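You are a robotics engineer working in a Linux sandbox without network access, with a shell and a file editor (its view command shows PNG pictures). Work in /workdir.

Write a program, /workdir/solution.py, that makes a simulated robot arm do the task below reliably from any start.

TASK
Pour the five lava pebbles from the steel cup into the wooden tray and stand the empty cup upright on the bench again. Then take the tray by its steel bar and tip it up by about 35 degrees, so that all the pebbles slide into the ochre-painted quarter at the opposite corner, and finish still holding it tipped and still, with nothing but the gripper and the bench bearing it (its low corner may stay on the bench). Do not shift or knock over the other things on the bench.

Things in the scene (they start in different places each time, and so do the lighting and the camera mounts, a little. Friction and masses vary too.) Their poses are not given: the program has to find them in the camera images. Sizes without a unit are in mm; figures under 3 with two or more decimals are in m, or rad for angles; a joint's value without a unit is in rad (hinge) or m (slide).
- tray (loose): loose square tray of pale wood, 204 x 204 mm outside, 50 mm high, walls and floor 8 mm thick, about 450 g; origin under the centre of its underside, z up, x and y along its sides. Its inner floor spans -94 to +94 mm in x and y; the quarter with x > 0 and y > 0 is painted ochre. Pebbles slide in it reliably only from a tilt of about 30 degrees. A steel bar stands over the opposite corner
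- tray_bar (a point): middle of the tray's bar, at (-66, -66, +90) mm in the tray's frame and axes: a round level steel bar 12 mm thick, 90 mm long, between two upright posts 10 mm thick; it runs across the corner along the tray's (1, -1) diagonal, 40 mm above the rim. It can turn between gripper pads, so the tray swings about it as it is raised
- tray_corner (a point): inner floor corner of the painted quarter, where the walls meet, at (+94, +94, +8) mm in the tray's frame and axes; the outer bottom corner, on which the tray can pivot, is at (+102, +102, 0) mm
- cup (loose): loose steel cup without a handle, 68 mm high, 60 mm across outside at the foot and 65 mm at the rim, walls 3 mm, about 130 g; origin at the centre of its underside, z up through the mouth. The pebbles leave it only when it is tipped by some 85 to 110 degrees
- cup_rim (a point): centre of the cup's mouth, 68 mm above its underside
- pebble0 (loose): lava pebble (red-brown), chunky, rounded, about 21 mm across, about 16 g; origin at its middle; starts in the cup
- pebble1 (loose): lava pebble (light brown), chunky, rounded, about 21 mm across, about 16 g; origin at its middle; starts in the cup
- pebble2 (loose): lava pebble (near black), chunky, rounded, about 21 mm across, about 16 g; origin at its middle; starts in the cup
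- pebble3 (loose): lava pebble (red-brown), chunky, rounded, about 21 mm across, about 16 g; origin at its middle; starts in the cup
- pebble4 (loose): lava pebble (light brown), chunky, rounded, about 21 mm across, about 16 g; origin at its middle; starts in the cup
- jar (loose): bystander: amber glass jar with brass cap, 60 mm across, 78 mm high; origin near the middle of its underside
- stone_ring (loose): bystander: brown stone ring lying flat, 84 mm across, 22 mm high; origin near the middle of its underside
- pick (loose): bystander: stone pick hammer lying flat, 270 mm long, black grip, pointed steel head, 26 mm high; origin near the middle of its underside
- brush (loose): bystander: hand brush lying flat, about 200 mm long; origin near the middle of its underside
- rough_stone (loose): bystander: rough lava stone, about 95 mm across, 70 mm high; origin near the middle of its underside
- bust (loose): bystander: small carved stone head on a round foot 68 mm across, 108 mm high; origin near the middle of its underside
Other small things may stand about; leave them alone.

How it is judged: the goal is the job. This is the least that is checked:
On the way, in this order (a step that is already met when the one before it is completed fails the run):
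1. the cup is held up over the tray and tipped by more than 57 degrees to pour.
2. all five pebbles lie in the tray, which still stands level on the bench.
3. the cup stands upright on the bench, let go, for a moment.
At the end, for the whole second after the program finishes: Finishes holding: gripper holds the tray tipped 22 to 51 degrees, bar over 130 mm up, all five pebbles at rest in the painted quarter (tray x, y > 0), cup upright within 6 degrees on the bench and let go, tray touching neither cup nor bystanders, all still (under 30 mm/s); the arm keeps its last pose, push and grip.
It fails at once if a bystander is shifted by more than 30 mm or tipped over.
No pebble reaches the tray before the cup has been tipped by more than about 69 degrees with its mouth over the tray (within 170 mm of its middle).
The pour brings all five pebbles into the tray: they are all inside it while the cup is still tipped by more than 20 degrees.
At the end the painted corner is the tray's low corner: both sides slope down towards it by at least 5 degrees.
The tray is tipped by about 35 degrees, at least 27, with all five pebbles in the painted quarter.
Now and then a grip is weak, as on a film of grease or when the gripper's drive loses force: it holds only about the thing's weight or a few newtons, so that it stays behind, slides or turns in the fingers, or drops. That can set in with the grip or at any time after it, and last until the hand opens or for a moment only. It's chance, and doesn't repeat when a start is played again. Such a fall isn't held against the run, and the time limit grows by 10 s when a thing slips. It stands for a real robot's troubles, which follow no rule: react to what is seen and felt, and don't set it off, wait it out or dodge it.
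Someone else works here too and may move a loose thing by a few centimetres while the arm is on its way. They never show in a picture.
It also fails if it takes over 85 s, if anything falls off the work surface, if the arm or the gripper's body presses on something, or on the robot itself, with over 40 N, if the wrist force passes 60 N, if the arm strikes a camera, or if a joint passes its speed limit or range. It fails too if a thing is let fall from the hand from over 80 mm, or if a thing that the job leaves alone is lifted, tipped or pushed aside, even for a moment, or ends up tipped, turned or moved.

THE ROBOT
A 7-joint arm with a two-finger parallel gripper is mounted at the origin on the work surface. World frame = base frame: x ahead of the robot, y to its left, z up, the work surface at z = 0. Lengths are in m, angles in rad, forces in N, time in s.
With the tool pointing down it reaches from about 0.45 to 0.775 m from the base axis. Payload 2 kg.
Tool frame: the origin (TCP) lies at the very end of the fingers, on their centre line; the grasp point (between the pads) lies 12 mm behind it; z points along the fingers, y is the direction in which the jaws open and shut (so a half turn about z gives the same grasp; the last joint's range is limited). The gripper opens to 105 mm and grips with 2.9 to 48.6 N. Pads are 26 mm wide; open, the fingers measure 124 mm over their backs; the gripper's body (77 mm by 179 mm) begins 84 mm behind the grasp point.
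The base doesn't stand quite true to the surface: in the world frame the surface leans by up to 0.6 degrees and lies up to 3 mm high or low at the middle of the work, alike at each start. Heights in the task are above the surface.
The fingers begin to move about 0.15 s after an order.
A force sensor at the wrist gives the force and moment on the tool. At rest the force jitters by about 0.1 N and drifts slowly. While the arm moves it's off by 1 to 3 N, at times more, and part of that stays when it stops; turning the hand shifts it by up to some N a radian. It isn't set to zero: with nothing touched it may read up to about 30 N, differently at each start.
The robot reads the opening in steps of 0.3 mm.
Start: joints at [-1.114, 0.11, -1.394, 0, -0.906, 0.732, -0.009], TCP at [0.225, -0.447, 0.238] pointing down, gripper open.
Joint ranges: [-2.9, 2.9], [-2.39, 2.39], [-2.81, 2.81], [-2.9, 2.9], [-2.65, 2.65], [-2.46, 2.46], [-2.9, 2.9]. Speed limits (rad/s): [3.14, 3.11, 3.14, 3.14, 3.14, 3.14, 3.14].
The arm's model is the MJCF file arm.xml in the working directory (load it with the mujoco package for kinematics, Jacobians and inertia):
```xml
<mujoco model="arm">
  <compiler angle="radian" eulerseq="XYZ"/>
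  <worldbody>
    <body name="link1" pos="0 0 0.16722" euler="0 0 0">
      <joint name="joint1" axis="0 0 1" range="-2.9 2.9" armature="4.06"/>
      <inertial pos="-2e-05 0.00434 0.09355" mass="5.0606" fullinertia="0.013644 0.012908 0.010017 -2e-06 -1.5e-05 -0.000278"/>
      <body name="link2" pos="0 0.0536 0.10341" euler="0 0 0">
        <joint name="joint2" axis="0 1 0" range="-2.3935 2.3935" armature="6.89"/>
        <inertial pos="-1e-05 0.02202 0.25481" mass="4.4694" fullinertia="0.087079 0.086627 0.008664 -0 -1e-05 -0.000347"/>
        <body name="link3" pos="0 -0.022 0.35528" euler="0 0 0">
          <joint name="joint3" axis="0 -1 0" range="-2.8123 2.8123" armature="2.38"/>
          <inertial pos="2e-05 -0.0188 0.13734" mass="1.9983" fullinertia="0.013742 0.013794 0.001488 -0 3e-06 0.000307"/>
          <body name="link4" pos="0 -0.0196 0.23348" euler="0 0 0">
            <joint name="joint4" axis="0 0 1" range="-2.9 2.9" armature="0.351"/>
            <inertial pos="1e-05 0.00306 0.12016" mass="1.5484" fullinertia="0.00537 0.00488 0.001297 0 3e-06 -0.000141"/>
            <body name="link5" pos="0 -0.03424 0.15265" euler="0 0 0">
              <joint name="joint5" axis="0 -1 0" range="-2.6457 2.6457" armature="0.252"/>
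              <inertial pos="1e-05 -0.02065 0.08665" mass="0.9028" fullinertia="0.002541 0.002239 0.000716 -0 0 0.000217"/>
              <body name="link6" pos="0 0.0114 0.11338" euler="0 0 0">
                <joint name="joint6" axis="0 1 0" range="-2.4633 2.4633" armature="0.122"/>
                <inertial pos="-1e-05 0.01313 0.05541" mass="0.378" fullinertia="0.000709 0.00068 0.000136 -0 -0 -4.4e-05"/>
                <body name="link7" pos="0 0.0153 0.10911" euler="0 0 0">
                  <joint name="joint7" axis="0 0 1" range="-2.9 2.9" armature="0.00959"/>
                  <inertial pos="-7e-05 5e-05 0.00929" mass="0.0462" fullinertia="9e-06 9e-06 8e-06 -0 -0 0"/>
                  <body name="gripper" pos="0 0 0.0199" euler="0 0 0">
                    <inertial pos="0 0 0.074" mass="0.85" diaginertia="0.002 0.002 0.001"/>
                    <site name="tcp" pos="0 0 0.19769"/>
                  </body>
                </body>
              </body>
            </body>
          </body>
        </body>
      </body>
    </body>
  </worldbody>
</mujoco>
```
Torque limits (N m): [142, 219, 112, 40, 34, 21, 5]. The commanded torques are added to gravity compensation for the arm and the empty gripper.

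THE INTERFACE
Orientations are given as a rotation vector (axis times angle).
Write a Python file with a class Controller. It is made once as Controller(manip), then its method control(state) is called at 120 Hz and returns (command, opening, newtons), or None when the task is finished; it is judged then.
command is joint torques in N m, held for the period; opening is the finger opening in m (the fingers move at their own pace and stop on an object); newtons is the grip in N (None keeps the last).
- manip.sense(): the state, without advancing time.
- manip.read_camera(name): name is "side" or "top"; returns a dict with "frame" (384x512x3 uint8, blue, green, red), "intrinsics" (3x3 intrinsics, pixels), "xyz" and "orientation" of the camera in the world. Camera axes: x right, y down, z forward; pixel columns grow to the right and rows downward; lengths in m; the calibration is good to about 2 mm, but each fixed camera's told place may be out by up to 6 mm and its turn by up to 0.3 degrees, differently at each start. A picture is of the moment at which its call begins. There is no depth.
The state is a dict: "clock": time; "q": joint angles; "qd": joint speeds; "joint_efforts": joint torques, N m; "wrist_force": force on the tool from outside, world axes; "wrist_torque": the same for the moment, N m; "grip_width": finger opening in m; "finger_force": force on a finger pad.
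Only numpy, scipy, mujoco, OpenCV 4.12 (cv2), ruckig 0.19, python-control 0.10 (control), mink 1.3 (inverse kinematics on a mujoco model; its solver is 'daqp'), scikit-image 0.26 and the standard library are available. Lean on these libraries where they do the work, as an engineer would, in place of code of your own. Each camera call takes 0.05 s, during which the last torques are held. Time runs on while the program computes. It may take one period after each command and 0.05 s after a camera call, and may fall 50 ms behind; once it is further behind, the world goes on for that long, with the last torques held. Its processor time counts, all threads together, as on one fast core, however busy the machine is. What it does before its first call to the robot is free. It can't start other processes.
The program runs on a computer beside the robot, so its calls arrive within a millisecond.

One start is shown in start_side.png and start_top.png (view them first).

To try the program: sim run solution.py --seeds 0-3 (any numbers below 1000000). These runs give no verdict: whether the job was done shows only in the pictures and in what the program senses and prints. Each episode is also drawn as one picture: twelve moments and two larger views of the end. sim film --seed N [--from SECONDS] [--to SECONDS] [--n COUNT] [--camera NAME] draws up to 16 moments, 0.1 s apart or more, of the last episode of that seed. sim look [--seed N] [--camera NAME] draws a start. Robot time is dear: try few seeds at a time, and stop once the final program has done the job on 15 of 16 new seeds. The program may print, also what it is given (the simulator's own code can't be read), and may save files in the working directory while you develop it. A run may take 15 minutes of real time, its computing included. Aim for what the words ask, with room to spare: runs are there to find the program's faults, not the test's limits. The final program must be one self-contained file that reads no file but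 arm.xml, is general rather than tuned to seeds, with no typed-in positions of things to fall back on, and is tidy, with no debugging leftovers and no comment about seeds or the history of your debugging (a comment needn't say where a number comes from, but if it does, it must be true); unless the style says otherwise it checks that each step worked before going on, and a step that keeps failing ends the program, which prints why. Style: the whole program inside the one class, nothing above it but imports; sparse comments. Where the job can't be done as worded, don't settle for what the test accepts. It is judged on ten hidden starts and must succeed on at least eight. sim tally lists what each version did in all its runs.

View /workdir/start_side.png

View /workdir/start_top.png

```bash
cd /workdir; ls -la; cat arm.xml | head -5; sim --help; nproc; python -V
```

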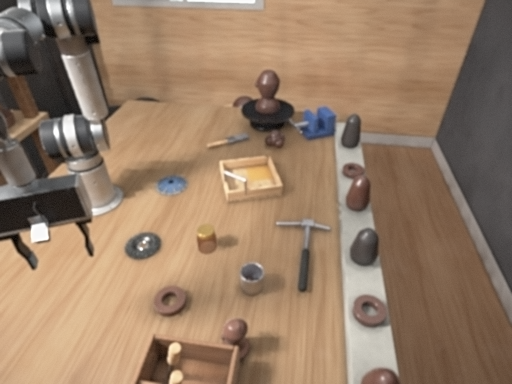

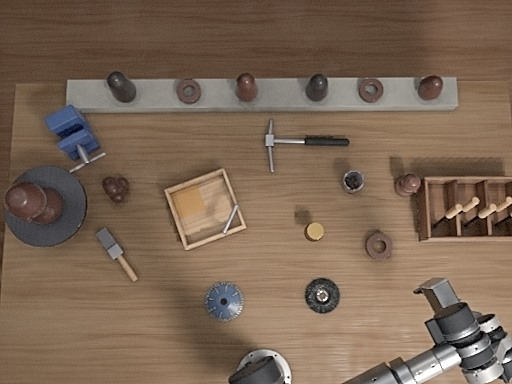

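```text
total 552
drwxr-xr-x  3 agent agent   4096 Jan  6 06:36 .
drwxr-xr-x 23 root  root    4096 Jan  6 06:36 ..
-rw-r--r--  1 agent agent   2399 Jan  1  1970 arm.xml
drwxr-xr-x  2 agent agent   4096 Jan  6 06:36 pics
-rw-r--r--  1 agent agent 256044 Jan  1  1970 start_side.png
-rw-r--r--  1 agent agent 287812 Jan  1  1970 start_top.png
<mujoco model="arm">
  <compiler angle="radian" eulerseq="XYZ"/>
  <worldbody>
    <body name="link1" pos="0 0 0.16722" euler="0 0 0">
      <joint name="joint1" axis="0 0 1" range="-2.9 2.9" armature="4.06"/>
usage: sim [-h] {run,look,film,tally} ...

positional arguments:
  {run,look,film,tally}

options:
  -h, --help            show this help message and exit
4
Python 3.13.15
```

```bash
cd /workdir; for c in run look film tally; do sim $c --help; done; ls pics; sim look --seed 1; ls pics
```

```text
usage: sim run [-h] [--seeds SEEDS] [--film] program

positional arguments:
  program

options:
  -h, --help     show this help message and exit
  --seeds SEEDS
  --film
usage: sim look [-h] [--seed SEED] [--camera CAMERA]

options:
  -h, --help       show this help message and exit
  --seed SEED
  --camera CAMERA
usage: sim film [-h] [--seed SEED] [--from START] [--to STOP] [--n N]
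                [--camera CAMERA]

options:
  -h, --help       show this help message and exit
  --seed SEED
  --from START
  --to STOP
  --n N
  --camera CAMERA
usage: sim tally [-h] [program]

positional arguments:
  program

options:
  -h, --help  show this help message and exit
picture: /workdir/pics/look_1.png
look_1.png
```

```bash
cd /workdir; mkdir -p data; cat > cap.py <<'E'
import numpy as np, pickle, glob
class Controller:
    def __init__(s, m):
        s.m=m
    def control(s, st):
        d={n:s.m.read_camera(n) for n in ('top','side')}
        d['st']=st
        k=len(glob.glob('/workdir/data/cap_*.pkl'))
        import hashlib
        h=hashlib.md5(np.asarray(d['top']['xyz']).tobytes()).hexdigest()[:6]
        pickle.dump(d,open(f'/workdir/data/cap_{h}.pkl','wb'))
        print(h)
        for n in ('top','side'): print(n,d[n]['xyz'],d[n]['orientation'],np.ravel(d[n]['intrinsics']))
        print(st)
        return None
E
time sim run cap.py --seeds 0-3; ls data pics
```

View /workdir/pics/look_1.png

```text
seed 0: ran (1.4 s)
  peaks (forces smoothed over 0.04 s; joint_speed as a share of its limit): {'wrist_N': 0.02, 'joint_speed': 0.0}
  printed:
    725d7e
    top [ 0.33791116 -0.00327739  1.58850646] [-2.15691327  2.13286954 -0.16266444] [478.83527856   0.         259.9717687    0.         478.83527856
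     195.19690561   0.           0.           1.        ]
    side [ 0.7169133  -0.87908902  0.81807556] [-2.26295082 -0.17176546  0.0999597 ] [350.88221464   0.         253.2132997    0.         350.88221464
     190.04755484   0.           0.           1.        ]
    {'clock': 0.0, 'q': array([-1.11390407e+00,  1.10656633e-01, -1.39454675e+00,  7.37072682e-05,
           -9.06103164e-01,  7.31697950e-01, -8.89699230e-03]), 'qd': array([-1.33864175e-03, -5.54912020e-04, -1.10292589e-03, -4.35960226e-05,
            6.31265695e-04,  2.05411108e-03,  2.03268499e-04]), 'joint_efforts': array([ 5.49663483e-02, -2.10862986e+01,  1.76046468e+01, -5.28162706e-01,
            1.46598589e+00, -6.89374634e-03,  2.11109267e-02]), 'wrist_force': array([  4.11872352,   7.78870112, -13.03794155]), 'wrist_torque': array([ 0.28674053, -0.2656363 , -0.06951445]), 'finger_force': 0.0, 'grip_width': 0.10527999999999998}
seed 1: ran (1.4 s)
  peaks (forces smoothed over 0.04 s; joint_speed as a share of its limit): {'wrist_N': 0.02, 'joint_speed': 0.0}
  printed:
    fd05d5
    top [0.33721996 0.01735836 1.57035023] [-2.16800659  2.13382141 -0.18708143] [478.83527856   0.         259.9717687    0.         478.83527856
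     195.19690561   0.           0.           1.        ]
    side [ 0.73337974 -0.8816635   0.81385767] [-2.24229313 -0.21477265  0.11552602] [350.88221464   0.         253.2132997    0.         350.88221464
     190.04755484   0.           0.           1.        ]
    {'clock': 0.0, 'q': array([-1.11390220e+00,  1.10658346e-01, -1.39454935e+00,  7.18460814e-05,
           -9.06102636e-01,  7.31702896e-01, -8.90068810e-03]), 'qd': array([-1.14417297e-03, -6.10309371e-05,  1.43429709e-03,  1.10687177e-03,
            7.98199009e-04,  1.04466627e-03,  5.84268293e-04]), 'joint_efforts': array([ 5.80487754e-02, -2.10633624e+01,  1.76156731e+01, -5.00859744e-01,
            1.48641716e+00,  1.91535544e-03,  2.07518077e-02]), 'wrist_force': array([ 1.12464552, -7.51609146, -3.364462  ]), 'wrist_torque': array([-0.09098265, -0.02146417,  0.00510097]), 'finger_force': 0.0, 'grip_width': 0.10527999999999998}
seed 2: ran (1.4 s)
  peaks (forces smoothed over 0.04 s; joint_speed as a share of its limit): {'wrist_N': 0.02, 'joint_speed': 0.0}
  printed:
    1ad891
    top [ 0.33504248 -0.01129747  1.571666  ] [-2.13496296  2.13346412 -0.13661073] [478.83527856   0.         259.9717687    0.         478.83527856
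     195.19690561   0.           0.           1.        ]
    side [ 0.71840166 -0.87073542  0.82199779] [-2.23990929 -0.21650646  0.07794161] [350.88221464   0.         253.2132997    0.         350.88221464
     190.04755484   0.           0.           1.        ]
    {'clock': 0.0, 'q': array([-1.11389968e+00,  1.10658410e-01, -1.39454815e+00,  7.35329038e-05,
           -9.06104670e-01,  7.31704396e-01, -8.89944199e-03]), 'qd': array([ 0.00082023,  0.00046957,  0.00079541, -0.00101311,  0.00063403,
            0.00036611,  0.00017319]), 'joint_efforts': array([ 5.45525708e-02, -2.10844152e+01,  1.75813931e+01, -5.28412886e-01,
            1.47226951e+00, -5.33710014e-03, -3.69818321e-03]), 'wrist_force': array([ -0.30908608,  -2.78936647, -11.21299875]), 'wrist_torque': array([-0.03806463,  0.16138064, -0.04009184]), 'finger_force': 0.0, 'grip_width': 0.10527999999999998}
seed 3: ran (1.4 s)
  peaks (forces smoothed over 0.04 s; joint_speed as a share of its limit): {'wrist_N': 0.02, 'joint_speed': 0.0}
  printed:
    2ef269
    top [ 0.36403965 -0.01473973  1.60450264] [-2.17614457  2.14403014 -0.12732762] [478.83527856   0.         259.9717687    0.         478.83527856
     195.19690561   0.           0.           1.        ]
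    side [ 0.73431014 -0.86859755  0.8107997 ] [-2.24949232 -0.2289266   0.09877862] [350.88221464   0.         253.2132997    0.         350.88221464
     190.04755484   0.           0.           1.        ]
    {'clock': 0.0, 'q': array([-1.11390149e+00,  1.10658074e-01, -1.39455002e+00,  7.33204135e-05,
           -9.06100119e-01,  7.31701911e-01, -8.89885239e-03]), 'qd': array([ 1.26055162e-04,  7.32035459e-04, -2.63993413e-04, -7.03476345e-04,
           -1.02635449e-05, -7.73941939e-04, -2.39818088e-07]), 'joint_efforts': array([ 7.78387766e-02, -2.10746207e+01,  1.75933679e+01, -5.49359420e-01,
            1.47167321e+00,  7.97563694e-03,  2.55386875e-02]), 'wrist_force': array([3.70394504, 0.05253062, 0.47759531]), 'wrist_torque': array([ 0.00276208, -0.04871685, -0.03347918]), 'finger_force': 0.0, 'grip_width': 0.10527999999999998}
4 run
data:
cap_1ad891.pkl
cap_2ef269.pkl
cap_725d7e.pkl
cap_fd05d5.pkl

pics:
look_1.png

real	0m3.652s
user	0m0.023s
sys	0m0.007s
```

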